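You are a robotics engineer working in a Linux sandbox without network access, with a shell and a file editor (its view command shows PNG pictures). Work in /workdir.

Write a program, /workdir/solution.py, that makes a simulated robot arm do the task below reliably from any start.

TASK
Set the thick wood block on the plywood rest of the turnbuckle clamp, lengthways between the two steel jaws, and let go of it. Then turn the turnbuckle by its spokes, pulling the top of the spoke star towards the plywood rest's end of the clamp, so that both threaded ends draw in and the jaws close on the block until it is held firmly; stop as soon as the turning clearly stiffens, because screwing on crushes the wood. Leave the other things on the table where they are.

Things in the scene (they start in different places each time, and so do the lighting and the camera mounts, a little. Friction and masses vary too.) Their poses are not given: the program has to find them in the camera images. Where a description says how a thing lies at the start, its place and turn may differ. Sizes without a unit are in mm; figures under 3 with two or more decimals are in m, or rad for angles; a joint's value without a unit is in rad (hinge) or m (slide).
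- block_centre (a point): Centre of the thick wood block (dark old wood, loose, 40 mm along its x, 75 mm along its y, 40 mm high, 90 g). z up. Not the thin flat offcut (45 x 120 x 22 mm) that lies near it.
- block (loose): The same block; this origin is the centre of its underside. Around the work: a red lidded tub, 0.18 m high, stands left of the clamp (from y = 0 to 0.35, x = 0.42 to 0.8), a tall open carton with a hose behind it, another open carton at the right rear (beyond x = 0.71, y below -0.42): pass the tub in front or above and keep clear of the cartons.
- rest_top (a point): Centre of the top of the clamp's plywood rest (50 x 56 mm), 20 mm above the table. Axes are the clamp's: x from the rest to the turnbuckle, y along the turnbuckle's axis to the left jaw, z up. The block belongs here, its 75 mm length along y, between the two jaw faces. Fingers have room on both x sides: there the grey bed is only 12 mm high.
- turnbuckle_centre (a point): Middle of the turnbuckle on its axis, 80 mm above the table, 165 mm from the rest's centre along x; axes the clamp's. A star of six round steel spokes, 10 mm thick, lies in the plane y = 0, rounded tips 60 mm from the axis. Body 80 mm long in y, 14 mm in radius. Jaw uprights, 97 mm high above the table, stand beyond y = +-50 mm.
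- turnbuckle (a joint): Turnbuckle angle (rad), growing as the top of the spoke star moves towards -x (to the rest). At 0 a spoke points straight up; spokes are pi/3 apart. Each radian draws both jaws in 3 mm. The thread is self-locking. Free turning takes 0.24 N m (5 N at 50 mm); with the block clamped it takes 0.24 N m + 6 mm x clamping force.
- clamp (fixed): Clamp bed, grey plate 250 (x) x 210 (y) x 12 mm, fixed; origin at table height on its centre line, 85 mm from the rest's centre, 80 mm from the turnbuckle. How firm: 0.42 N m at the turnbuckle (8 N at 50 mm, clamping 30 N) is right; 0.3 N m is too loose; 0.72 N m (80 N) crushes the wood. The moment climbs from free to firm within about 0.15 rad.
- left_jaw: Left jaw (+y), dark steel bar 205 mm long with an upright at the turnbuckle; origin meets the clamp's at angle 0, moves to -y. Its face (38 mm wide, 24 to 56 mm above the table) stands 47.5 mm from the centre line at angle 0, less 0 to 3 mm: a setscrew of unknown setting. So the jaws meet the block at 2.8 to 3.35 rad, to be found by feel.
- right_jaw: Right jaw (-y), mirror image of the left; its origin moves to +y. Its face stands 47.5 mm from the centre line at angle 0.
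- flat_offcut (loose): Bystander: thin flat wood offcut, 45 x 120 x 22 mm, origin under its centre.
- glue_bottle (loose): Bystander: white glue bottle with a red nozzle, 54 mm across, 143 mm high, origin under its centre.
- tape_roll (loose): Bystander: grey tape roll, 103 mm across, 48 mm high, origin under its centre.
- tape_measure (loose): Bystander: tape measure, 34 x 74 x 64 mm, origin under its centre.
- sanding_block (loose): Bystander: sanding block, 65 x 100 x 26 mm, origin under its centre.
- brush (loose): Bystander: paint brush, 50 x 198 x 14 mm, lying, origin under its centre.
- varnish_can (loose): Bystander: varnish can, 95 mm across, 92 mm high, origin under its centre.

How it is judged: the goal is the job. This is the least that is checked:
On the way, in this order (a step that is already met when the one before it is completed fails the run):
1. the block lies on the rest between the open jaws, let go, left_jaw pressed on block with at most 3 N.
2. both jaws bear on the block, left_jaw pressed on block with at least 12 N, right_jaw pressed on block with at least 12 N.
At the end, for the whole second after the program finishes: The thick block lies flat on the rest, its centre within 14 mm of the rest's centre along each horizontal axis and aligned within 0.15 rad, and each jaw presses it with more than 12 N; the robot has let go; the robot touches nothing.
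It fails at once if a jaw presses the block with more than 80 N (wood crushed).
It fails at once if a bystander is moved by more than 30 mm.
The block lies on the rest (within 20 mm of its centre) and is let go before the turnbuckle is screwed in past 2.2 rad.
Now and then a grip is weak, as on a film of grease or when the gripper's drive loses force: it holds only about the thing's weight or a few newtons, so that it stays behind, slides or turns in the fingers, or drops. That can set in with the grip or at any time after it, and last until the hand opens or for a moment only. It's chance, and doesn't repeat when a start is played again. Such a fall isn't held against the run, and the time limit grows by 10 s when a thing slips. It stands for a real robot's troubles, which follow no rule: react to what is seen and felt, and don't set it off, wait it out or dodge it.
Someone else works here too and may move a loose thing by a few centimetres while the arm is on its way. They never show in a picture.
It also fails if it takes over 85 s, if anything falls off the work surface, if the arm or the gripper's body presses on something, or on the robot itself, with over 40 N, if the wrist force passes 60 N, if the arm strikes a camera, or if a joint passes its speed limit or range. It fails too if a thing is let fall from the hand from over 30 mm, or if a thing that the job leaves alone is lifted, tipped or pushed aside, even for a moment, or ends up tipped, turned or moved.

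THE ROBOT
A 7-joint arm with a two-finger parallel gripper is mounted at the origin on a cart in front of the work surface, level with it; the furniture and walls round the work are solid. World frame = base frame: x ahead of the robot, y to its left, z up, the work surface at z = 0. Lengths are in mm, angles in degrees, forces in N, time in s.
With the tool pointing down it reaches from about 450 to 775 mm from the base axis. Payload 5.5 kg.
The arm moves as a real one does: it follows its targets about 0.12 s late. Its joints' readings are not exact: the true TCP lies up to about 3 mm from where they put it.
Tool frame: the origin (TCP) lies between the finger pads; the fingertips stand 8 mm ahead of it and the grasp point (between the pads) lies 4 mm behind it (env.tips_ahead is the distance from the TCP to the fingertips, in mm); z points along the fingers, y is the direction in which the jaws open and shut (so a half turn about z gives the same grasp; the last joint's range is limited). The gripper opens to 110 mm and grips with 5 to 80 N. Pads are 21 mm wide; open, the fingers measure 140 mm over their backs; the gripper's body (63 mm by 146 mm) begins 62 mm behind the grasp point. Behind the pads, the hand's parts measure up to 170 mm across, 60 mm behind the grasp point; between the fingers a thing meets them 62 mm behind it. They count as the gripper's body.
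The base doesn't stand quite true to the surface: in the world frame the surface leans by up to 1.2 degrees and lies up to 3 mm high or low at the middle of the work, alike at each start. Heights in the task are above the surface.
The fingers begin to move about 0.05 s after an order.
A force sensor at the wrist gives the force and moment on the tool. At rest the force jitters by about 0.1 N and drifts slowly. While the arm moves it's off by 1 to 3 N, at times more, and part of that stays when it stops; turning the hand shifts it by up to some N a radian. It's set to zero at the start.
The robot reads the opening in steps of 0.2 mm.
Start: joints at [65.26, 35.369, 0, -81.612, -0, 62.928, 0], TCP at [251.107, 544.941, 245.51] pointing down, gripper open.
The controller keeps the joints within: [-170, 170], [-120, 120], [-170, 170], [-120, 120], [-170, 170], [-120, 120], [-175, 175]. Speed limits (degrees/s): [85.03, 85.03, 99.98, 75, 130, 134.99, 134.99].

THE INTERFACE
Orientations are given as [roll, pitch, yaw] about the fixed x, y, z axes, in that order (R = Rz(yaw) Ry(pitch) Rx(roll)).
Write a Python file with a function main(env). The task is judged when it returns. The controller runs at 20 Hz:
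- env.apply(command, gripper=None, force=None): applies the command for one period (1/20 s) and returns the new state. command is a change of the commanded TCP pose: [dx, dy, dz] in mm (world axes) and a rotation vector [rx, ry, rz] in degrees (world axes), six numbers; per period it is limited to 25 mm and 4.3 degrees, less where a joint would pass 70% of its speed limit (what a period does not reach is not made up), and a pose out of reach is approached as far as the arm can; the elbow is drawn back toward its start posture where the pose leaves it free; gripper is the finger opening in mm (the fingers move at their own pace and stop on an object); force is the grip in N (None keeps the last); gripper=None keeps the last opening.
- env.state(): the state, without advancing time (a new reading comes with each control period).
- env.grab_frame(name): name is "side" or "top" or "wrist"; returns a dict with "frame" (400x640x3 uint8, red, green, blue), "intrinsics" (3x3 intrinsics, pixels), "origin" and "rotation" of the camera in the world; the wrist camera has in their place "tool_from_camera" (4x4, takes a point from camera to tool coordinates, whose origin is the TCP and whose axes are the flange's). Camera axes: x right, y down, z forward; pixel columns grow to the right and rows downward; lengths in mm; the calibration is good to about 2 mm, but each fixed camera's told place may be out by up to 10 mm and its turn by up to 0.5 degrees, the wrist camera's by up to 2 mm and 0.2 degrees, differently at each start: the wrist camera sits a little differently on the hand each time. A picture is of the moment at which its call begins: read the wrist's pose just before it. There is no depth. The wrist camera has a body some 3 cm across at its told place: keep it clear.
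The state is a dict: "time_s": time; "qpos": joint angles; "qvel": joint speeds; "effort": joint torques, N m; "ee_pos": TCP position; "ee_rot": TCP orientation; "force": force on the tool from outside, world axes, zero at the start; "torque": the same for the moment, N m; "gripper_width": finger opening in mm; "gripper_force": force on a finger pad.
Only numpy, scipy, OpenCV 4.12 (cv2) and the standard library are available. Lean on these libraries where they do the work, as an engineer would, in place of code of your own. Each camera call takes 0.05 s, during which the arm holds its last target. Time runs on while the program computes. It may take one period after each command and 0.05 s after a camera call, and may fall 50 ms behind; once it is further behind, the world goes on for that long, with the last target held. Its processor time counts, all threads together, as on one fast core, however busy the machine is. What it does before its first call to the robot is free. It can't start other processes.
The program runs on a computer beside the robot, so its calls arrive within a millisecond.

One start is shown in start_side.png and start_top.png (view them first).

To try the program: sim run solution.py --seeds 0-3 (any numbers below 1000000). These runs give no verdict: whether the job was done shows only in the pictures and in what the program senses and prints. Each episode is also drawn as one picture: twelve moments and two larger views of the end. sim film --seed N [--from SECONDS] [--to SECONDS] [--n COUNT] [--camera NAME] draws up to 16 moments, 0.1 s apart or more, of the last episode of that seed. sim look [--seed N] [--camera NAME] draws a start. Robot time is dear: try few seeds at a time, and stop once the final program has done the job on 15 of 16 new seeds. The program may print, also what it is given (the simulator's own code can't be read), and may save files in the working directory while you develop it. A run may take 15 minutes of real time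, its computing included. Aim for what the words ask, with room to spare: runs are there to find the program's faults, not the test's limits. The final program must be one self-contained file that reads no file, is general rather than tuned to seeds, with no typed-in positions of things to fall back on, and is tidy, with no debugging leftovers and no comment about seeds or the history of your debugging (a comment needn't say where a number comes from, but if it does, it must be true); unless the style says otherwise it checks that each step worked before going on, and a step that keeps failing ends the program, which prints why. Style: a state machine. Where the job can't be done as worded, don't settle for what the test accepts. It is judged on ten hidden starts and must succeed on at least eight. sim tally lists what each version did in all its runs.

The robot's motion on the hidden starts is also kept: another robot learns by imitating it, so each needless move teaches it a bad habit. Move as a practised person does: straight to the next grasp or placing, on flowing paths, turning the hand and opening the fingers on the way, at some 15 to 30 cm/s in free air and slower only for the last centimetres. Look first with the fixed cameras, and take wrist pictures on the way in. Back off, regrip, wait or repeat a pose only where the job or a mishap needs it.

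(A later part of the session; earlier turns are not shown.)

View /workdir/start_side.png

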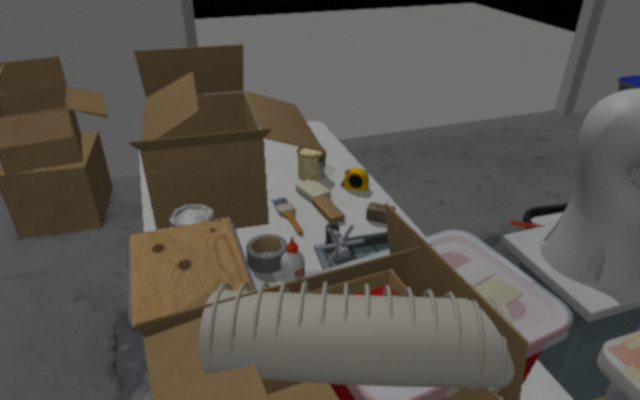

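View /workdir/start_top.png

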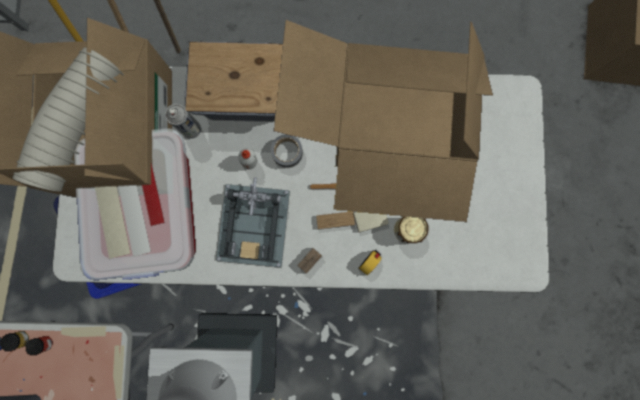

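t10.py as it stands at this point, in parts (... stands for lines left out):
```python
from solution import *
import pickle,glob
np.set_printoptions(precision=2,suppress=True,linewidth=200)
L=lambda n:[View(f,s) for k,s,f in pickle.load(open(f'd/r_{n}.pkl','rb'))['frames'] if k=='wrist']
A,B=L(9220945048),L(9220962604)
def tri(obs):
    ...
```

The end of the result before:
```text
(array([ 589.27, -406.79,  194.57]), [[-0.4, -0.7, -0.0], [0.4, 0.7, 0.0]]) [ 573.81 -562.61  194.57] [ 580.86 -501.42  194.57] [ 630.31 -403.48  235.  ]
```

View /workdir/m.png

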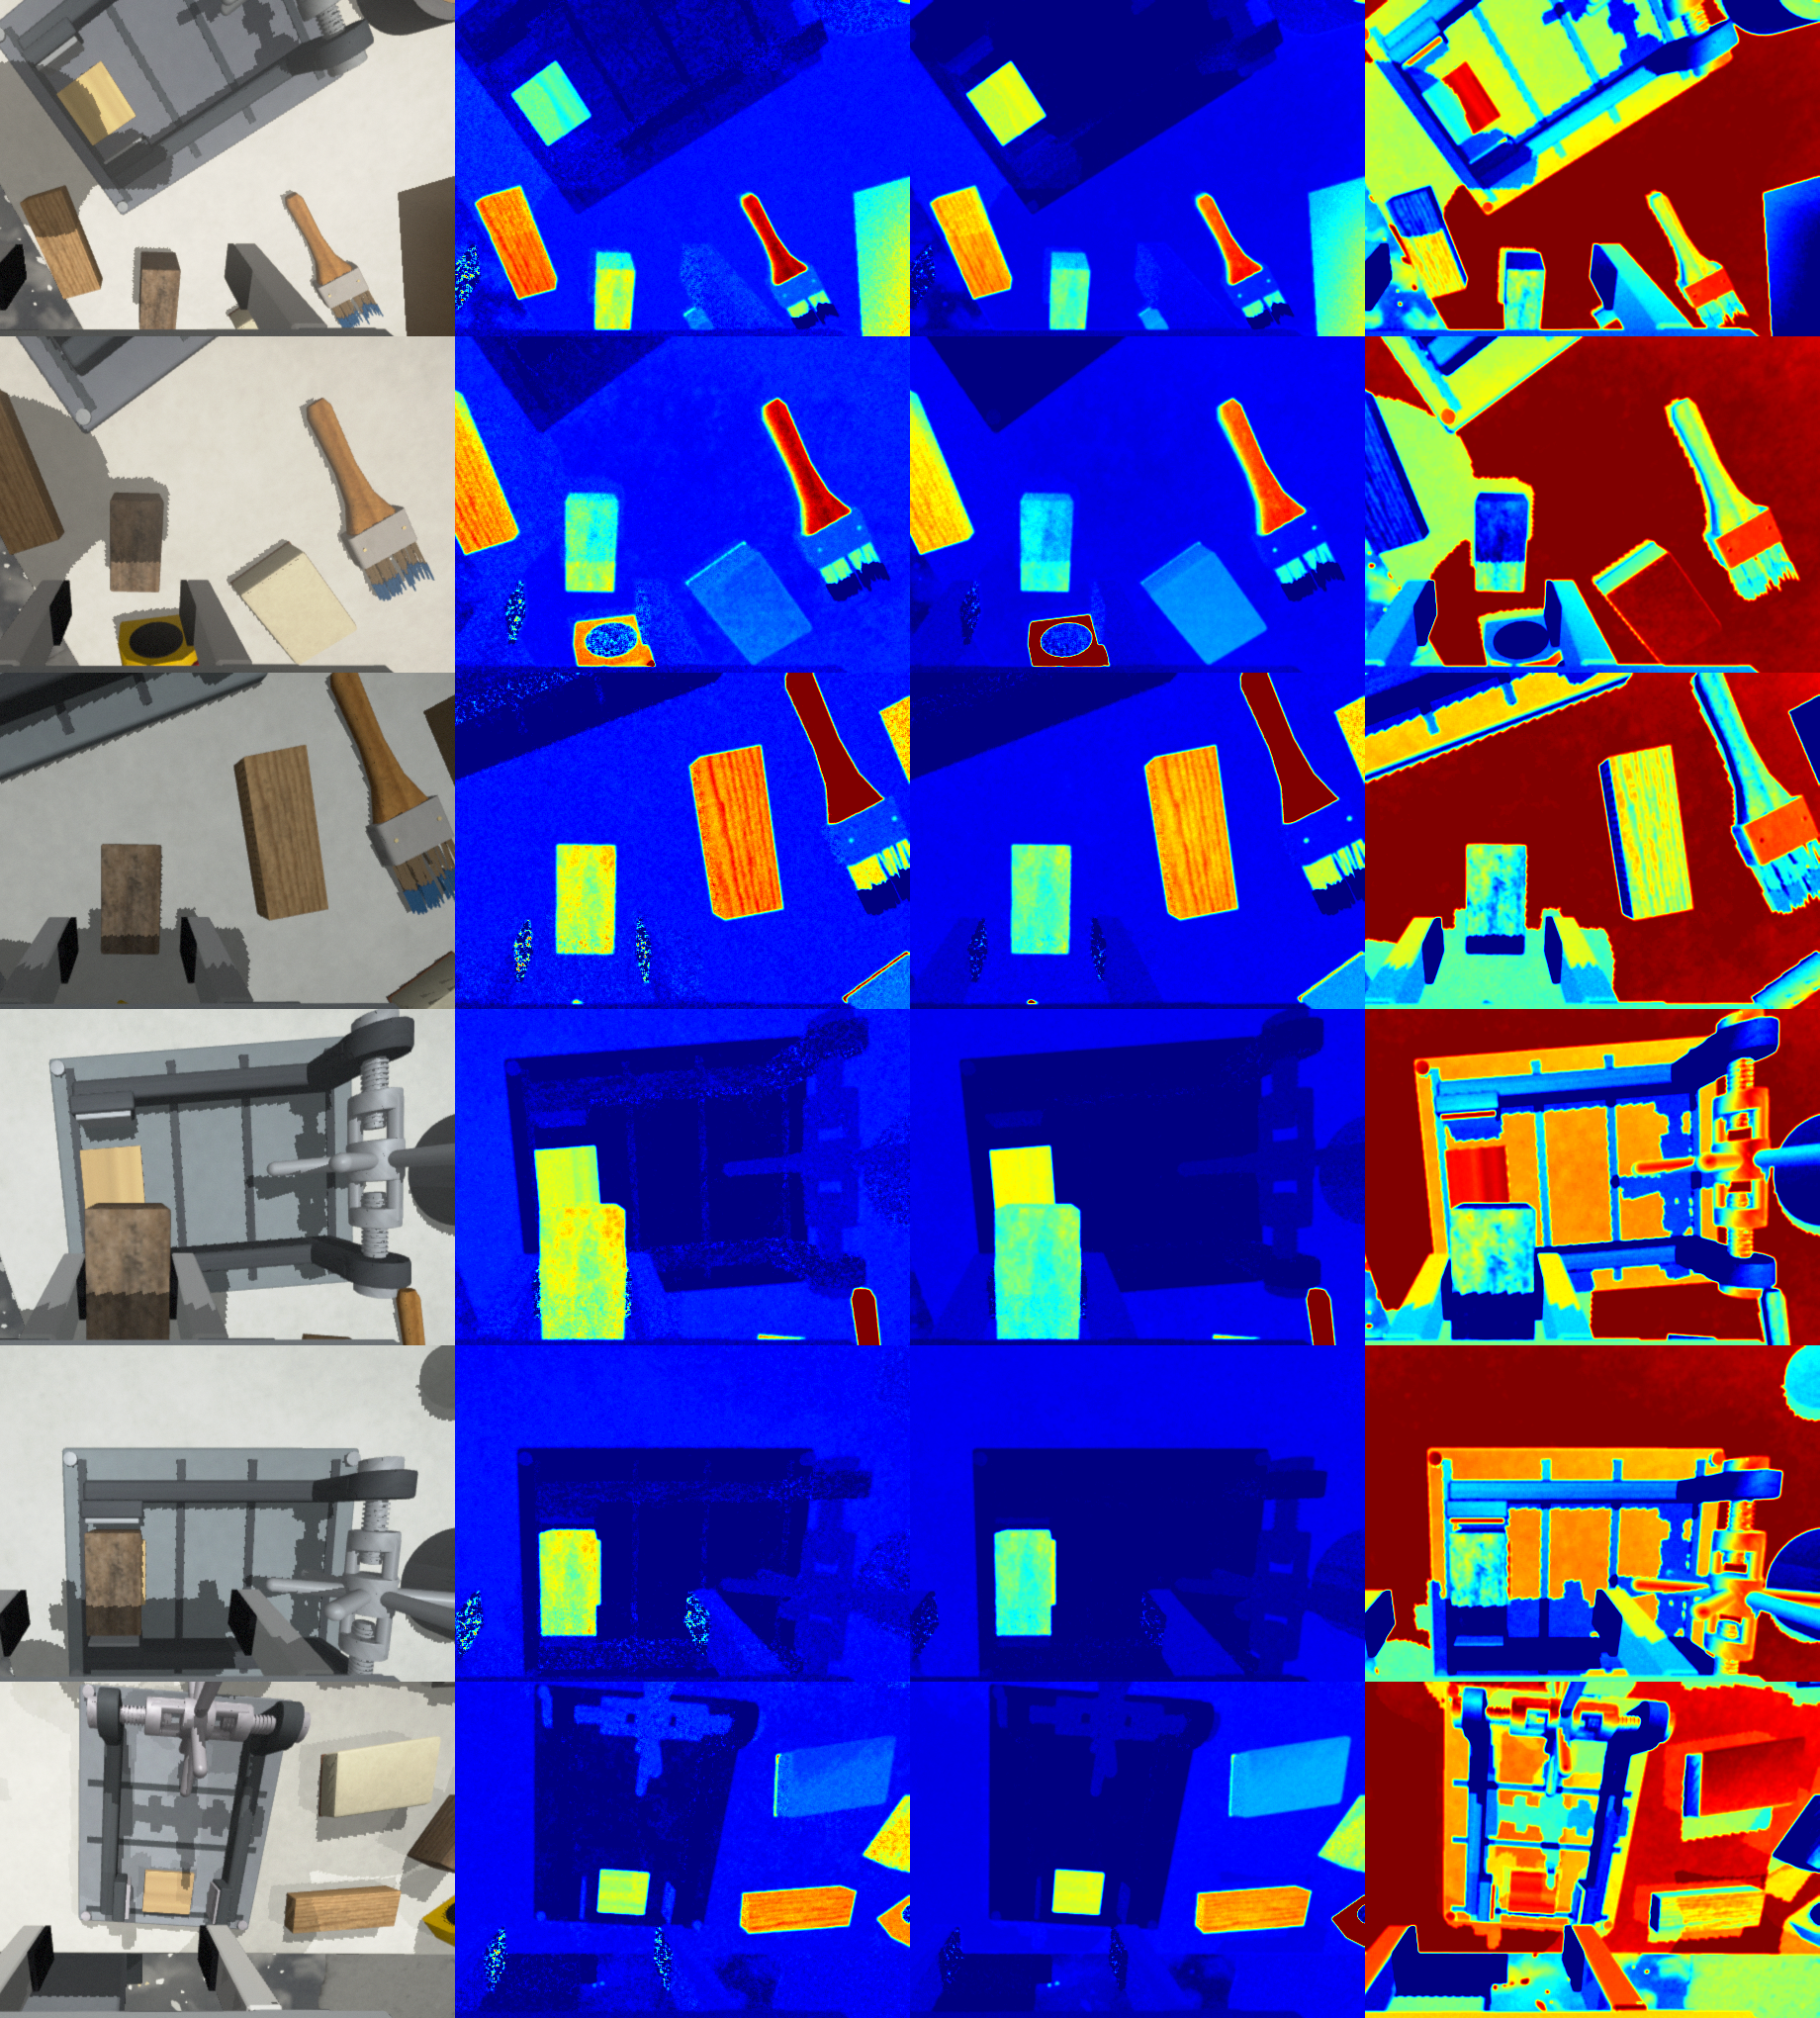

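```bash
cd /workdir; cat > ed.py <<'E'
s=open('solution.py').read()
def rep(a,b):
    global s
    assert s.count(a)==1,(a,s.count(a)); s=s.replace(a,b)
def between(a,b,new):
    global s
    i=s.index(a);j=s.index(b,i);s=s[:i]+new+s[j:]
def save(): open('solution.py','w').write(s); open('dev.py','w').write(s+open('wrap.txt').read())
E
sed -i 's/    except Exception: traceback.print_exc(); print(traceback.format_exc())/    except BaseException: print(traceback.format_exc()[-600:])/' wrap.txt
python3 - <<'E'
from ed import *
between('''    @classmethod
    def near(''','    def gaps(','''    @classmethod
    def near(cls, view, expected, within):
        """Yield the patches round the block's expected place, likeliest first.

        The rest, the offcut and the cartons are all warmer in colour than the block, by an amount
        that depends on the light, so several limits on the warmth are tried.
        """
        light, red, warm = shades(cv2.blur(view.image, (3, 3)))
        brown = (red > 0.04) & (warm > 0.08) & (light < -0.3)
        size = cv2.contourArea(view.outline(expected.to_world(BLOCK_CORNERS)))
        tried = []
        for limit in (0.41, 0.52, 0.32):
            wood = (brown & (warm < limit)).astype(np.uint8) & view.clear
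            wood = cv2.morphologyEx(wood, cv2.MORPH_CLOSE, np.ones((3, 3), np.uint8))
            wood = cv2.morphologyEx(wood, cv2.MORPH_OPEN, np.ones((5, 5), np.uint8))
            found = []
            for contour in cv2.findContours(wood, cv2.RETR_EXTERNAL, cv2.CHAIN_APPROX_NONE)[0]:
                area, centre = cv2.contourArea(contour), contour[:, 0].mean(0)
                distance = np.linalg.norm(view.at_height(centre, expected.origin[2]) - expected.origin)
                if 0.2 * size < area < 2.5 * size and distance < within:
                    found.append((distance, area, centre, contour[:, 0]))
            for _, area, centre, contour in sorted(found, key=lambda patch: patch[0])[:2]:
                if not any(abs(area - a) < 0.02 * a and np.abs(centre - c).max() < 2 for a, c in tried):
                    tried.append((area, centre))
                    blob = cls(view, contour)
                    if len(blob.rim) >= 15:
                        yield blob

''')
between('    def __init__(self, view, mask):','        free = cv2.erode','''    def __init__(self, view, contour):
        self.view, self.mask = view, cv2.fillPoly(np.zeros_like(view.clear), [contour], 1) & view.clear
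''')
between('def fit_block(','# ---------------------------------------------------------------------------------- planning','''def fit_block(blobs, guesses, freedoms, stiffness=0.02):
    """The block pose that best explains the blobs, and how well its outline then overlaps them.

    It starts from the best of the guesses and moves along the freedoms: rows of a shift and a
    rotation vector, in world axes, about the block's centre.
    """
    start = min(guesses, key=lambda guess: sum(np.abs(blob.gaps(guess)).mean() for blob in blobs))

    def moved(amounts):
        twist = amounts @ freedoms
        return Frame(start.origin + twist[:3], cv2.Rodrigues(np.radians(twist[3:]))[0] @ start.axes)

    def misfit(x):
        block = moved(x - 100)
        return np.concatenate([blob.gaps(block) for blob in blobs] + [stiffness * (x - 100)])
    # The offset of 100 gives the solver's relative step sizes a usable scale.
    fit = least_squares(misfit, np.full(len(freedoms), 100.0), loss="soft_l1", diff_step=1e-3, xtol=2e-4, max_nfev=15)
    block = moved(fit.x - 100)
    overlap = np.mean([blob.overlap(block) for blob in blobs])
    DBG("fit", len(freedoms), block.origin.round(1), round(block.yaw, 1), block.axes[2].round(2), round(overlap, 3))
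    return block, overlap


def best_fit(fits, least, enough=0.9):
    """The best pose among lazily computed fits, or None if none overlaps by the least share."""
    best = None
    for block, overlap in fits:
        if overlap > least:
            best, least = block, overlap
            if overlap > enough:
                break
    return best


def locate_resting(view, expected, within, least=0.8):
    """The block at the expected height and attitude, but shifted or turned on its support."""
    def fit(blob):
        centre = view.at_height(blob.centre, expected.origin[2])
        guesses = [expected] + [Frame(centre, euler([0, 0, turn]) @ expected.axes) for turn in range(-90, 90, 15)]
        return fit_block([blob], guesses, np.eye(6)[[0, 1, 5]])
    return best_fit(map(fit, Blob.near(view, expected, within)), least, enough=0.88)


def locate_held(view, expected):
    """The block between the pads, where it can slide and swing."""
    x, y, z = view.hand.axes.T
    still = np.zeros(3)
    freedoms = np.array([np.r_[x, still], np.r_[0.1 * y, still], np.r_[z, still], np.r_[still, y]])
    swings = Rotation.from_rotvec(np.outer(np.arange(-60, 61, 15), y), degrees=True).as_matrix()
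    guesses = [Frame(expected.origin + sag * z, swing @ expected.axes) for swing in swings for sag in (0, 10)]
    fits = (fit_block([blob], guesses, freedoms, stiffness=0.1) for blob in Blob.near(view, expected, 50))
    return best_fit(fits, 0.93, enough=0.96)


def locate_fallen(views, expected, within):
    """The block in any attitude, from two pictures taken at different places."""
    def fits():
        for blobs in product(*(list(Blob.near(view, expected, within)) for view in views)):
            origins = np.array([blob.view.camera.origin for blob in blobs])
            rays = unit(np.array([blob.view.rays(blob.centre) for blob in blobs]))
            across = np.eye(3) - rays[:, :, None] * rays[:, None]
            centre = np.linalg.solve(across.sum(0), np.einsum("nij,nj->i", across, origins))
            if -20 < centre[2] < 120 and np.abs(np.einsum("nij,nj->ni", across, centre - origins)).max() < 12:
                for slope, roll in ((0, 0), (25, 0), (-25, 0), (0, 30), (0, -30), (55, 0), (-55, 0), (90, 0)):
                    tilt = euler([slope, 0, 0]) @ euler([0, roll, 0])
                    guesses = [Frame(centre, euler([0, 0, yaw]) @ tilt) for yaw in range(0, 180, 15)]
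                    yield fit_block(blobs, guesses, np.eye(6))
    return best_fit(fits(), 0.84, enough=0.94)


''')
between('# Fixed furniture to keep','# The hand above its','''# Fixed furniture to keep clear of: the tub's lid and the edges of the right carton's overhanging flap.
FURNITURE = np.vstack([line((420, y, 180), (720, y, 180), 30) for y in (0, 50, 100)]
                      + [line((587, -405, 195), end, 15) for end in ((572, -560, 195), (740, -405, 265))])
# The parts of the clamp that stand high: spoke star, uprights, screw ends and jaws.
CLAMP_PEAKS = HUB + np.vstack(
    [60 * spoke_direction(np.arange(-90, 91, 20))]
    + [radius * spoke_direction(np.arange(-90, 91, 45)) + (0, side * y, 0)
       for side in (-1, 1) for radius, y in ((18, 62), (18, 82), (13, 96))]
    + [[(SEAT[0] - HUB[0] + x, y, -20) for x in (-23, 23) for y in (-64, 64)]])
''')
between('def setting_pose(','def plan_grasp(','''def setting_pose(clamp, held, yaw, lean=None):
    """The hand pose that sets the held block on the rest; by default it leans so that the block is level."""
    if lean is None:
        lean = wrap(np.degrees(np.arctan2(-held.axes[2, 1], held.axes[0, 1])), 180.0)
    turn = np.array([180.0, lean, yaw])
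    block = Frame(np.zeros(3), euler(turn)).carrying(held)
    slope = abs(block.axes[2, 1])
    centre_height = BLOCK_HALF[1] * slope + BLOCK_HALF[2] * np.sqrt(1 - slope ** 2)
    centre = clamp.to_world(SEAT + (centre_height - BLOCK_HALF[2]) * UP)
    return np.r_[centre - euler(turn) @ (held.origin * (1, 0, 1)), turn]


def obstacles_round(clamp):
    return np.vstack([FURNITURE, clamp.to_world(CLAMP_PEAKS)])


def plan_setting(clamp, held, yaw):
    """The setting pose that levels the block as far as the room round the clamp allows."""
    level = setting_pose(clamp, held, yaw)[4]
    for lean in np.linspace(np.clip(level, -48, 48), 0, 7):
        pose = setting_pose(clamp, held, yaw, lean)
        if clearance(pose[None], obstacles_round(clamp))[0] > 6 and strain(pose[None])[0] < 3:
            break
    return pose


''')
rep('''    obstacles = np.vstack([FURNITURE, clamp.to_world(CLAMP_PEAKS)])
    top''','''    obstacles = obstacles_round(clamp)
    top''')
rep('''    best, least = None, np.inf
    for effort''','''    best, least = None, np.inf
    plans += [(effort + 20, shifted(grasp, 5 * UP), shifted(setting, 5 * UP)) for effort, grasp, setting in plans]
    for effort''')
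rep('''    if yaws is not None:
        options = [yaw for yaw in options if yaws[0] <= yaw <= yaws[1]]
''','')
rep('def plan_grasp(block, clamp, now, yaws=None):','def plan_grasp(block, clamp, now, haste):')
rep('''The hand may lean along the block, which leaves the pads flat on its sides.
''','''The hand may lean along the block, which leaves the pads flat on its sides. Haste is the cost
    of turning from the pose now, relative to turning with the block.
''')
rep('0.25 * abs(yaw - now[5])','haste * abs(yaw - now[5])')
rep('''    def aim(self, block, yaws=None):''','''    def aim(self, block, haste=1.2):''')
rep('self.arm.pose, yaws)','self.arm.lead, haste)')
rep('self.aim(block, (self.grasp_pose[5] - 90, self.grasp_pose[5] + 90))','self.aim(block)')
rep('        self.aim(self.block)\n','        self.aim(self.block, haste=0.25)\n')
rep('''                self.descend()
        return self.grasp
''','''                self.descend()
        if clearance(self.grasp_pose[None], obstacles_round(self.clamp))[0] < 0:
            arm.halt(arm.command)
            raise Failure("there is no room for the hand round the block")
        return self.grasp
''')
rep('''        x, y, _ = self.clamp.origin
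''','''        x, y, _ = rough = self.clamp.origin
''')
rep('''        self.block = Frame(np.r_[self.block.origin[:2], self.clamp.origin[2] + BLOCK_HALF[2]], self.block.axes)
''','''        # The top camera is out by about as much for the block as for the clamp.
        self.block = Frame(self.block.origin + self.clamp.origin - rough, self.block.axes)
''')
rep('np.arange(-27.0, 28.0, 3.0)','np.arange(-30.0, 31.0, 3.0)')
rep('OPEN, PRE_GRASP, GRIP_FORCE = 110.0, 56.0, 35.0','''OPEN, PRE_GRASP = 110.0, 56.0
GRIP_FORCE, LIGHT_GRIP = 35.0, 6.0''')
rep('        self.opening = OPEN\n        self.halt','        self.opening, self.grip = OPEN, GRIP_FORCE\n        self.halt')
rep('force=GRIP_FORCE)','force=self.grip)')
rep('        arm.opening = 0.0\n','        arm.opening, arm.grip = 0.0, GRIP_FORCE\n')
rep('''        setting = setting_pose(self.clamp, self.held, self.setting_yaw)
        arm.follow((shifted(setting, 50''','''        setting = plan_setting(self.clamp, self.held, self.setting_yaw)
        DBG("setting", setting.round(1), self.held.origin.round(1))
        arm.follow((shifted(setting, 50''')
rep('''            if height < 30 and''','''            if height < 22:     # the arm is stiff: a light grip lets the block slide rather than jam
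                arm.grip = LIGHT_GRIP
            if height < 30 and''')
rep('above = shifted(setting_pose(self.clamp, self.held, self.setting_yaw), (CARRY','above = shifted(plan_setting(self.clamp, self.held, self.setting_yaw), (CARRY')
rep('''        arm.opening = OPEN
        arm.wait(0.2)
        self.block''','''        arm.opening, arm.grip = OPEN, GRIP_FORCE
        arm.wait(0.15)
        self.block''')
rep('arm.opening = max(arm.opening, PRE_GRASP)','arm.opening, arm.grip = max(arm.opening, PRE_GRASP), GRIP_FORCE')
rep('            if clear:\n                self.free','            if clear and abs(self.spoke) < 15:\n                self.free')
rep('''        if block is not None:
            self.held = view.hand.seeing(block)''','''        if block is not None:
            self.held = view.hand.seeing(block)''')
save()
E
cat > t11.py <<'E'
from solution import *
import solution,pickle,time
solution.DBG=print
np.set_printoptions(precision=2,suppress=True,linewidth=200)
L=lambda n:[View(f,s) for k,s,f in pickle.load(open(f'd/r_{n}.pkl','rb'))['frames'] if k=='wrist']
A,B=L(9220945048),L(9220962604)
e=Frame.level([460,-410,20],157)
for v in A: t=time.process_time();locate_resting(v,e,90);print('--',time.process_time()-t)
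locate_fallen(A[4:6],e,200);print();locate_fallen(A[5:7],e,200);print()
for v in B[1:4]: locate_resting(v,Frame.level([488,-408,21],150),90)
h=B[3].hand
locate_held(B[4],B[4].hand.carrying(Frame.of_hand(np.array([483.6,-410.1,28.3,180,12,236.7])).seeing(Frame.level([483.6,-410.1,21.3],146.7))))
for v in B[5:]: locate_resting(v,Frame.level([476,-182,40],-12),60)
for cl,bl in [((588,-216,-10),(582,-406,0)),((540,-212,12),(598,-394,98)),((592,-220,-6),(550,-446,165)),((580,-204,-4),(610,-366,75)),((612,-92,6),(404,-384,90)),((540,-126,-8),(572,-292,82)),((500,-110,0),(572,-336,22)),((500,-114,4),(520,-428,0)),((544,-188,-12),(562,-374,98)),((544,-178,-12),(555,-450,0)),((544,-178,-12),(560,-440,57))]:
    C=Frame.level([*cl[:2],0],cl[2]);Bk=Frame.level([*bl[:2],20],bl[2]);t=time.process_time();g,y=plan_grasp(Bk,C,np.array([0,0,0,180,0,245]),.25);t=time.process_time()-t
    s=plan_setting(C,Frame.of_hand(g).seeing(Bk),y);P=np.vstack([np.linspace(g,hover_over(g),4),s]);print(bl,g[2:],s[4:],clearance(P,obstacles_round(C)).round(),strain(P).max(),'%.3f'%t)
E
python3 t11.py;  sim run dev.py --seeds 1-2
```

```text
fit 3 [ 464.6 -415.    20. ] 156.8 [0. 0. 1.] 0.957
-- 0.040481220000000206
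fit 3 [ 464.7 -415.1   20. ] 155.8 [0. 0. 1.] 0.96
-- 0.02303427999999985
fit 3 [ 465.3 -413.9   20. ] 155.3 [0. 0. 1.] 0.962
-- 0.021317448999999877
fit 3 [ 465.4 -414.    20. ] 155.4 [0. 0. 1.] 0.948
-- 0.022305492000000093
fit 3 [ 465.9 -414.2   20. ] 155.7 [0. 0. 1.] 0.931
-- 0.021732209000000058
fit 3 [ 465.7 -413.7   20. ] 155.1 [0. 0. 1.] 0.937
-- 0.02065995400000009
fit 3 [ 465.8 -414.    20. ] 155.1 [0. 0. 1.] 0.928
-- 0.028012367000000093
fit 6 [ 465.8 -413.8   19.2] 155.3 [0.   0.04 1.  ] 0.948

fit 6 [ 465.5 -413.8   20.4] 155.3 [0.03 0.12 0.99] 0.951

fit 3 [ 482.5 -410.6   21. ] 146.8 [0. 0. 1.] 0.965
fit 3 [ 482.9 -410.4   21. ] 146.4 [0. 0. 1.] 0.953
fit 3 [ 483.5 -410.1   21. ] 146.7 [0. 0. 1.] 0.971
fit 4 [ 475.9 -234.3  105.3] 163.0 [0.   0.02 1.  ] 0.986
fit 3 [ 476.3 -182.5   40. ] -12.5 [0. 0. 1.] 0.985
fit 3 [ 475.9 -181.2   40. ] -13.0 [0. 0. 1.] 0.942
fit 3 [ 475.3 -185.1   40. ] -13.2 [0. 0. 1.] 0.92
(582, -406, 0) [ 27. 180. -24. 270.] [-24. 260.] [14. 16. 35. 36. 34.] 0.0 0.035
(598, -394, 98) [ 27. 180. -34.   8.] [-34. 102.] [32. 38. 38. 38. 22.] 0.0 0.043
(550, -446, 165) [ 27. 180.  45. 255.] [ 45. 264.] [13. 13. 13. 13. 10.] 0.0 0.070
(610, -366, 75) [ 32. 180.  24. 165.] [24. 86.] [14. 13. 23. 24. 38.] 0.0 0.057
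(404, -384, 90) [ 27. 180.   0. 180.] [ 0. 96.] [92. 85. 88. 99. 35.] 0.0 0.012
(572, -292, 82) [ 32. 180.  12. 172.] [12. 82.] [ 8. 37. 47. 48. 34.] 0.0 0.068
(572, -336, 22) [ 27. 180.   0. 292.] [  0. 270.] [16. 23. 38. 38. 11.] 0.0 0.031
(520, -428, 0) [ 27. 180. -34. 270.] [-34.  94.] [45. 43. 43. 43. 22.] 0.0 0.057
(562, -374, 98) [ 27. 180. -24.   8.] [-24.  78.] [40. 45. 45. 46. 34.] 0.0 0.036
(555, -450, 0) [ 32. 180. -34. 270.] [-34. 258.] [ 8. 20. 22. 22.  9.] 0.0 0.079
(560, -440, 57) [ 32. 180. -45. 147.] [-45.  78.] [39. 35. 35. 35. 15.] 0.0 0.060
seed 1: ran (28.33 s, 0.73 s of it while the program computed)
  peaks (forces smoothed over 0.04 s; joint_speed as a share of its limit): {'wrist_N': 43.0, 'joint_speed': 0.7}
  printed:
    Stopped: the turnbuckle stiffened at 112 degrees, before the jaws can have met the block
    d/r_9221229816 T=27.0 slow: [(0.1, 63), (4.3, 444), (4.75, 91), (7.1, 200), (11.19, 1541), (13.52, 1450), (15.87, 152)]
    0.00 STATE survey
    0.00 [ 560. -180.    0.] 9.999999999999998 [ 460. -400.   20.] 157.5
    0.00 STATE cross
    0.00 plan [ 460.  -400.    27.   180.     0.   247.5] 280.0
    3.50 clamp True (np.int64(260), np.int64(236), np.int64(83), np.int64(96), array([ 568.6, -191.6,    0.1,   11.1,    3.9])) 16.5 76 [75.]
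    3.50 STATE reach
    3.80 fit 3 [ 464.7 -415.1   20.1] 155.8 [0. 0. 1.] 0.96
    3.90 plan [ 464.7 -415.1   27.1  180.     0.   245.8] 281.12649971875834
    4.20 fit 3 [ 465.2 -413.9   20.1] 155.5 [0. 0. 1.] 0.968
    4.30 plan [ 465.2 -413.9   27.1  180.     0.   245.5] 281.12649971875834
    4.65 fit 3 [ 465.3 -414.    20.1] 155.5 [0. 0. 1.] 0.968
    4.75 plan [ 465.3 -414.    27.1  180.     0.   245.5] 281.12649971875834
    4.75 STATE grasp
    5.80 grip 39.93 34.99727010726929 [-1.21  1.01  7.53]
    5.80 STATE carry
    7.00 fit 4 [ 481.5 -278.5   42.6] -176.1 [ 0.   -0.07  1.  ] 0.417
    7.00 fit 4 [ 479.6 -249.2  101.1] -176.1 [ 0.   -0.57  0.82] 0.935
    7.10 clamp (np.int64(205), np.int64(171), np.int64(72), np.int64(69), array([ 569. , -192.3,    0.2,   11.2,    4.1]))
    7.10 STATE place
    7.10 setting [ 484.6 -203.5   50.   180.   -34.7  281.1] [-1.1  1.6 11.2]
    9.00 placed [ 0.2 -0.5 -4.9  0.1  0.3 -0. ] [-0.02  3.77 11.53]
    9.15 STATE inspect
    9.70 fit 3 [ 485.6 -211.8   40.2] 12.2 [0. 0. 1.] 0.757
    9.70 fit 3 [ 483.7 -207.3   40.2] 12.0 [0. 0. 1.] 0.335
    9.70 STATE search
    10.00 fit 3 [ 485.2 -231.3   20.2] 15.9 [0. 0. 1.] 0.867
    10.00 fit 3 [ 486.  -235.8   20.2] 7.0 [0. 0. 1.] 0.576
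    10.75 fit 6 [ 484.4 -211.    36.6] 12.1 [-0.04 -0.06  1.  ] 0.865
    10.75 fit 6 [ 485.  -212.5   48.4] 11.1 [0.09 0.47 0.88] 0.877
    10.75 fit 6 [ 484.9 -213.4   41.1] 13.0 [ 0.02 -0.46  0.89] 0.863
    10.75 fit 6 [ 483.4 -211.    37.2] 11.1 [-0.12 -0.07  0.99] 0.877
    10.75 fit 6 [ 486.5 -212.2   35.5] 13.6 [ 0.21 -0.02  0.98] 0.839
    10.75 fit 6 [ 483.4 -211.    37.2] -168.9 [0.12 0.07 0.99] 0.873
    10.75 fit 6 [ 485.  -214.5   36.6] 13.6 [ 0.01 -0.43  0.9 ] 0.864
    10.75 fit 6 [ 484.1 -211.8   34.3] 14.4 [ 0.02  0.87 -0.49] 0.828
    10.75 fit 6 [ 485.2 -213.1   36.3] 10.8 [0.01 0.09 1.  ] 0.866
    10.75 fit 6 [ 485.2 -213.7   46.1] 10.2 [0.04 0.46 0.89] 0.873
    10.75 fit 6 [ 485.4 -213.9   35.6] 11.8 [-0.   -0.42  0.91] 0.864
    10.75 fit 6 [ 485.1 -213.    36.2] 10.8 [0.01 0.08 1.  ] 0.867
    10.75 fit 6 [ 485.4 -214.    37.1] 10.6 [0.01 0.17 0.98] 0.863
    10.75 fit 6 [ 485.2 -213.7   46.1] 10.2 [0.04 0.46 0.89] 0.873
    10.75 fit 6 [ 485.4 -215.    31.8] 11.5 [ 0.01 -0.57  0.82] 0.846
    10.75 fit 6 [ 484.7 -211.5   34. ] 11.9 [ 0.01  0.88 -0.48] 0.822
    10.75 fit 6 [ 484.  -212.2   32.6] 10.0 [-0.14 -0.11  0.98] 0.732
    10.75 fit 6 [ 484.5 -215.9   34.5] -174.1 [0.14 0.46 0.88] 0.729
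    10.75 fit 6 [ 484.7 -216.3   34. ] 6.5 [-0.13 -0.46  0.88] 0.728
    10.75 fit 6 [ 485.5 -216.3   39.1] 14.2 [-0.16  0.51  0.85] 0.733
    10.75 fit 6 [ 484.  -212.2   32.6] 10.0 [-0.14 -0.11  0.98] 0.732
    10.75 fit 6 [ 484.7 -214.4   29. ] -171.1 [0.09 0.81 0.58] 0.69
    10.75 fit 6 [ 484.7 -216.1   34.4] 7.1 [-0.13 -0.46  0.88] 0.73
    10.75 fit 6 [ 484.7 -214.6   29. ] 8.9 [-0.09  0.79 -0.6 ] 0.689
    10.75 fit 6 [ 485.9 -214.1   28.5] 9.8 [-0.02  0.01  1.  ] 0.701
    10.75 fit 6 [ 486.3 -216.9   30.1] -171.4 [0.01 0.46 0.89] 0.711
    10.75 fit 6 [ 486.3 -216.7   29.3] 8.9 [-0.01 -0.47  0.88] 0.718
    10.75 fit 6 [ 486.  -214.1   28.1] 9.8 [-0.02 -0.01  1.  ] 0.705
    10.75 fit 6 [ 486.  -214.3   27.7] 9.8 [-0.02  0.01  1.  ] 0.706
    10.75 fit 6 [ 486.1 -215.2   28.1] -171.4 [0.01 0.74 0.67] 0.677
    10.75 fit 6 [ 486.3 -216.1   32.3] 8.6 [-0.01 -0.46  0.89] 0.718
    10.75 fit 6 [ 486.1 -214.6   26.5] 8.5 [-0.    0.84 -0.55] 0.679
    10.75 plan [ 483.4 -211.    44.2  180.     0.   281.6] 281.23385370100357
    10.75 STATE reach
    11.44 fit 3 [ 483.3 -210.7   37.2] 10.8 [-0.12 -0.07  0.99] 0.954
    11.54 plan [ 483.3 -210.7   44.2  180.     0.   281.3] 281.23385370100357
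    11.89 fit 3 [ 482.3 -210.4   37.2] 10.4 [-0.12 -0.07  0.99] 0.767
    11.89 fit 3 [ 481.9 -209.9   37.2] 6.8 [-0.12 -0.07  0.99] 0.779
    11.89 STATE search
    12.49 fit 3 [ 486.  -216.6   20.2] 10.3 [0. 0. 1.] 0.791
    12.49 fit 3 [ 486.6 -216.4   20.2] 12.3 [0. 0. 1.] 0.796
    13.09 fit 6 [ 483.  -210.7   36.2] 10.8 [-0.11 -0.12  0.99] 0.88
    13.09 fit 6 [ 484.3 -214.8   33.3] 14.0 [-0.1   0.36  0.93] 0.864
    13.09 fit 6 [ 482.8 -210.4   37.1] 10.0 [-0.11 -0.18  0.98] 0.88
    13.09 fit 6 [ 483.1 -211.2   35. ] 10.2 [-0.15 -0.1   0.98] 0.873
    13.09 fit 6 [ 488.  -214.8   21.9] 12.1 [0.37 0.05 0.93] 0.86
    13.09 fit 6 [ 483.3 -211.7   34. ] 10.3 [-0.15 -0.08  0.98] 0.871
    13.09 fit 6 [ 483.6 -214.3   36.2] 7.3 [-0.09 -0.49  0.87] 0.85
    13.09 fit 6 [ 483.5 -214.3   36.2] 7.3 [-0.09  0.49 -0.87] 0.85
    13.09 fit 6 [ 485.5 -211.1   34.3] 10.6 [ 0.05 -0.08  1.  ] 0.863
    13.09 fit 6 [ 485.7 -214.8   33.1] 10.8 [0.01 0.42 0.91] 0.879
    13.09 fit 6 [ 484.7 -210.3   35.9] 10.2 [ 0.01 -0.18  0.98] 0.867
    13.09 fit 6 [ 486.2 -214.8   33. ] -169.3 [-0.05 -0.41  0.91] 0.877
    13.09 fit 6 [ 486.2 -214.8   33. ] 10.7 [0.05 0.41 0.91] 0.878
    13.09 fit 6 [ 485.7 -214.8   33.1] 10.8 [0.01 0.42 0.91] 0.879
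    13.09 fit 6 [ 485.5 -214.1   35.2] 9.9 [ 0.02 -0.48  0.88] 0.85
    13.09 fit 6 [ 485.3 -213.6   36.9] 10.1 [ 0.02  0.47 -0.88] 0.847
    13.09 fit 6 [ 483.1 -211.1   35.4] 10.1 [-0.15 -0.1   0.98] 0.882
    13.09 fit 6 [ 484.4 -214.6   33.8] 14.2 [-0.1   0.35  0.93] 0.872
    13.09 fit 6 [ 482.8 -210.5   36.9] 9.3 [-0.13 -0.18  0.97] 0.887
    13.09 fit 6 [ 483.1 -210.7   36.4] 10.6 [-0.12 -0.11  0.99] 0.89
    13.09 fit 6 [ 488.2 -214.    26. ] 13.6 [0.32 0.06 0.95] 0.877
    13.09 fit 6 [ 484.5 -214.6   33.7] 14.3 [-0.1   0.35  0.93] 0.872
    13.09 fit 6 [ 483.6 -214.2   36.2] 6.9 [-0.09 -0.49  0.86] 0.859
    13.09 fit 6 [ 483.7 -212.6   31.6] 9.5 [-0.06  0.85 -0.52] 0.832
    13.09 fit 6 [ 486.4 -211.    34. ] 11.4 [ 0.1  -0.07  0.99] 0.877
    13.09 fit 6 [ 486.3 -214.5   34.2] 10.9 [0.05 0.41 0.91] 0.88
    13.09 fit 6 [ 485.1 -211.2   34.1] 10.5 [-0.   -0.07  1.  ] 0.88
    13.09 fit 6 [ 487.1 -214.3   34.5] -169.4 [-0.1  -0.42  0.9 ] 0.885
    13.09 fit 6 [ 485.1 -211.2   34.1] 10.5 [-0.   -0.07  1.  ] 0.88
    13.09 fit 6 [ 485.8 -214.7   33.6] 11.1 [0.01 0.4  0.92] 0.883
    13.09 fit 6 [ 486.9 -214.    34.9] 12.2 [ 0.1  -0.5   0.86] 0.858
    13.09 fit 6 [ 487.6 -215.5   31.7] 11.2 [ 0.11  0.51 -0.86] 0.855
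    13.09 plan [ 483.1 -210.7   43.4  180.     0.   281.4] 281.23385370100357
    13.09 STATE reach
    13.77 fit 3 [ 483.4 -210.4   36.4] 10.4 [-0.12 -0.11  0.99] 0.971
    13.87 plan [ 483.4 -210.4   43.4  180.     0.   281.1] 281.23385370100357
    14.22 fit 3 [ 482.6 -211.1   36.4] 9.9 [-0.12 -0.11  0.99] 0.802
    14.22 fit 3 [ 482.8 -211.2   36.4] 10.2 [-0.12 -0.11  0.99] 0.824
    14.32 plan [ 482.8 -211.2   43.4  180.     0.   281. ] 281.23385370100357
    14.32 STATE grasp
    15.37 grip 39.93 34.953351616859436 [-0.44  2.34 11.3 ]
    15.37 STATE carry
    15.77 fit 4 [ 482.5 -219.6   40.6] 11.7 [-0.12  0.1   0.99] 0.527
    15.77 fit 4 [ 482.1 -206.    79.6] 14.9 [-0.1   0.57  0.82] 0.941
    15.87 clamp (np.int64(152), np.int64(119), np.int64(49), np.int64(48), array([ 569. , -192.4,    0.3,   11.1,    3.9]))
    15.87 STATE place
    15.87 setting [ 486.  -211.2   44.7  180.   -34.2  281.2] [-4.5  1.   2.3]
    17.07 placed [ 0.1  0.1 15.9  0.   1.3  0. ] [0.1  0.58 6.27]
    17.22 STATE inspect
    17.77 fit 3 [ 486.3 -226.2   40.3] 12.3 [0. 0. 1.] 0.862
    17.77 fit 3 [ 485.5 -226.9   40.3] 13.9 [0. 0. 1.] 0.837
    17.77 seat [ -2.6 -17.2  -0. ] 1.3
    17.77 STATE search
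    18.07 fit 3 [ 482.2 -231.8   20.3] 13.6 [0. 0. 1.] 0.755
    18.07 fit 3 [ 478.7 -236.9   20.3] 4.9 [0. 0. 1.] 0.662
    18.72 fit 6 [ 484.5 -210.6   54.2] 11.7 [ 0.01 -0.36  0.93] 0.949
    18.72 plan [ 484.5 -210.6   64.6  180.     0.   281.5] 281.06918914960505
    18.72 STATE reach
    18.77 fit 3 [ 484.2 -211.1   54.2] 13.7 [ 0.01 -0.36  0.93] 0.933
    18.87 plan [ 484.2 -211.1   64.6  180.     0.   283.5] 281.06918914960505
    19.37 fit 3 [ 485.1 -210.7   54.2] 10.9 [ 0.01 -0.36  0.93] 0.973
    19.47 plan [ 485.1 -210.7   64.6  180.     0.   280.7] 281.06918914960505
    19.47 STATE grasp
    20.52 grip 39.93 34.99462902545929 [0.18 2.09 3.61]
    20.52 STATE carry
    21.07 fit 4 [ 483.3 -207.    91.1] 10.9 [ 0.01 -0.08  1.  ] 0.993
    21.17 clamp (np.int64(147), np.int64(118), np.int64(52), np.int64(42), array([ 568.9, -193. ,   -0.1,   10.9,    3.6]))
    21.17 STATE place
    21.17 setting [ 486.4 -213.9   55.8  180.    14.8  281.1] [-0.7  1.7 16.7]
    21.77 placed [ 0.6  0.6 18.1  0.1 -0.1  0.1] [-1.51  8.4  16.98]
    21.92 STATE inspect
    22.47 fit 3 [ 482.4 -211.2   39.9] 9.1 [0. 0. 1.] 0.883
    22.47 seat [-3.4 -1.6 -0. ] -1.8
    23.32 clamp True (np.int64(199), np.int64(178), np.int64(63), np.int64(77), array([ 568.1, -191.7,   -0.3,   11. ,    4.1])) 16.5 76 [75. 77. 75. 69. 78.]
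    23.32 STATE hook
    23.87 STATE pull
    24.77 STATE tighten
    26.07 STATE pull
    26.27 STATE tighten
    26.32 STATE leave
seed 2: ran (19.29 s, 0.09 s of it while the program computed)
  peaks (forces smoothed over 0.04 s; joint_speed as a share of its limit): {'wrist_N': 15.79, 'joint_speed': 0.56}; upsets: ['block was moved 19 mm at 3.7 s']
  printed:
    Block clamped; the turnbuckle stands at 167 degrees.
    d/r_9221205621 T=17.9 slow: [(0.1, 80), (3.85, 131), (4.25, 63), (7.4, 120)]
    0.00 STATE survey
    0.00 [ 556. -184.    0.] -12.0 [ 572. -372.   20.] 97.5
    0.00 STATE cross
    0.00 plan [ 572.  -372.    27.   180.   -24.     7.5] 78.0
    3.55 clamp True (np.int64(260), np.int64(226), np.int64(92), np.int64(60), array([ 551.8, -188.3,   -0.6,  -11.8,    2. ])) 31.5 32 [38.]
    3.55 STATE reach
    3.75 fit 3 [ 581.8 -385.9   19.4] 96.8 [0. 0. 1.] 0.925
    3.85 plan [ 581.8 -385.9   26.4  180.   -24.     6.8] 78.22744037045437
    4.15 fit 3 [ 583.3 -385.5   19.4] 97.9 [0. 0. 1.] 0.952
    4.25 plan [ 583.3 -385.5   26.4  180.   -24.     7.9] 78.22744037045437
    4.60 fit 3 [ 583.5 -384.7   19.4] 98.1 [0. 0. 1.] 0.968
    4.70 plan [ 583.5 -384.7   26.4  180.   -24.     8.1] 78.22744037045437
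    4.70 STATE grasp
    5.75 grip 39.93 34.98978674411774 [-2.88  1.6   5.31]
    5.75 STATE carry
    7.30 fit 4 [ 483.4 -200.4  102.2] 157.6 [ 0.   -0.14  0.99] 0.965
    7.40 clamp (np.int64(176), np.int64(116), np.int64(40), np.int64(17), array([ 551. , -187.1,   -0.1,  -12.4,    3.1]))
    7.40 STATE place
    7.40 setting [ 468.  -173.7   49.2  180.   -16.    78.2] [ 0.   0.3 10.2]
    8.40 placed [-0.  -0.   1.5  0.  -0.  -0. ] [-1.76 -0.07  2.83]
    8.55 STATE inspect
    9.10 fit 3 [ 470.7 -165.5   39.4] -11.2 [0. 0. 1.] 0.893
    9.10 seat [ 1.   5.7 -0. ] 0.5
    10.00 clamp True (np.int64(199), np.int64(165), np.int64(53), np.int64(51), array([ 551.8, -186.4,    0.5,   -9.9,    2.3])) 31.5 32 [38. 45.]
    10.00 STATE hook
    10.40 STATE pull
    11.65 STATE next_spoke
    11.65 STATE hook
    12.60 STATE pull
    13.85 STATE next_spoke
    13.85 STATE hook
    14.80 STATE pull
    16.50 STATE tighten
    17.20 STATE leave
    17.85 fit 3 [ 468.5 -168.9   39.4] -11.1 [0. 0. 1.] 0.909
    17.85 seat [-0.1  2.9 -1.1] -1.2
seed 1 drawn, picture: /workdir/pics/film_9_1.png
seed 2 drawn, picture: /workdir/pics/film_9_2.png
2 run
```

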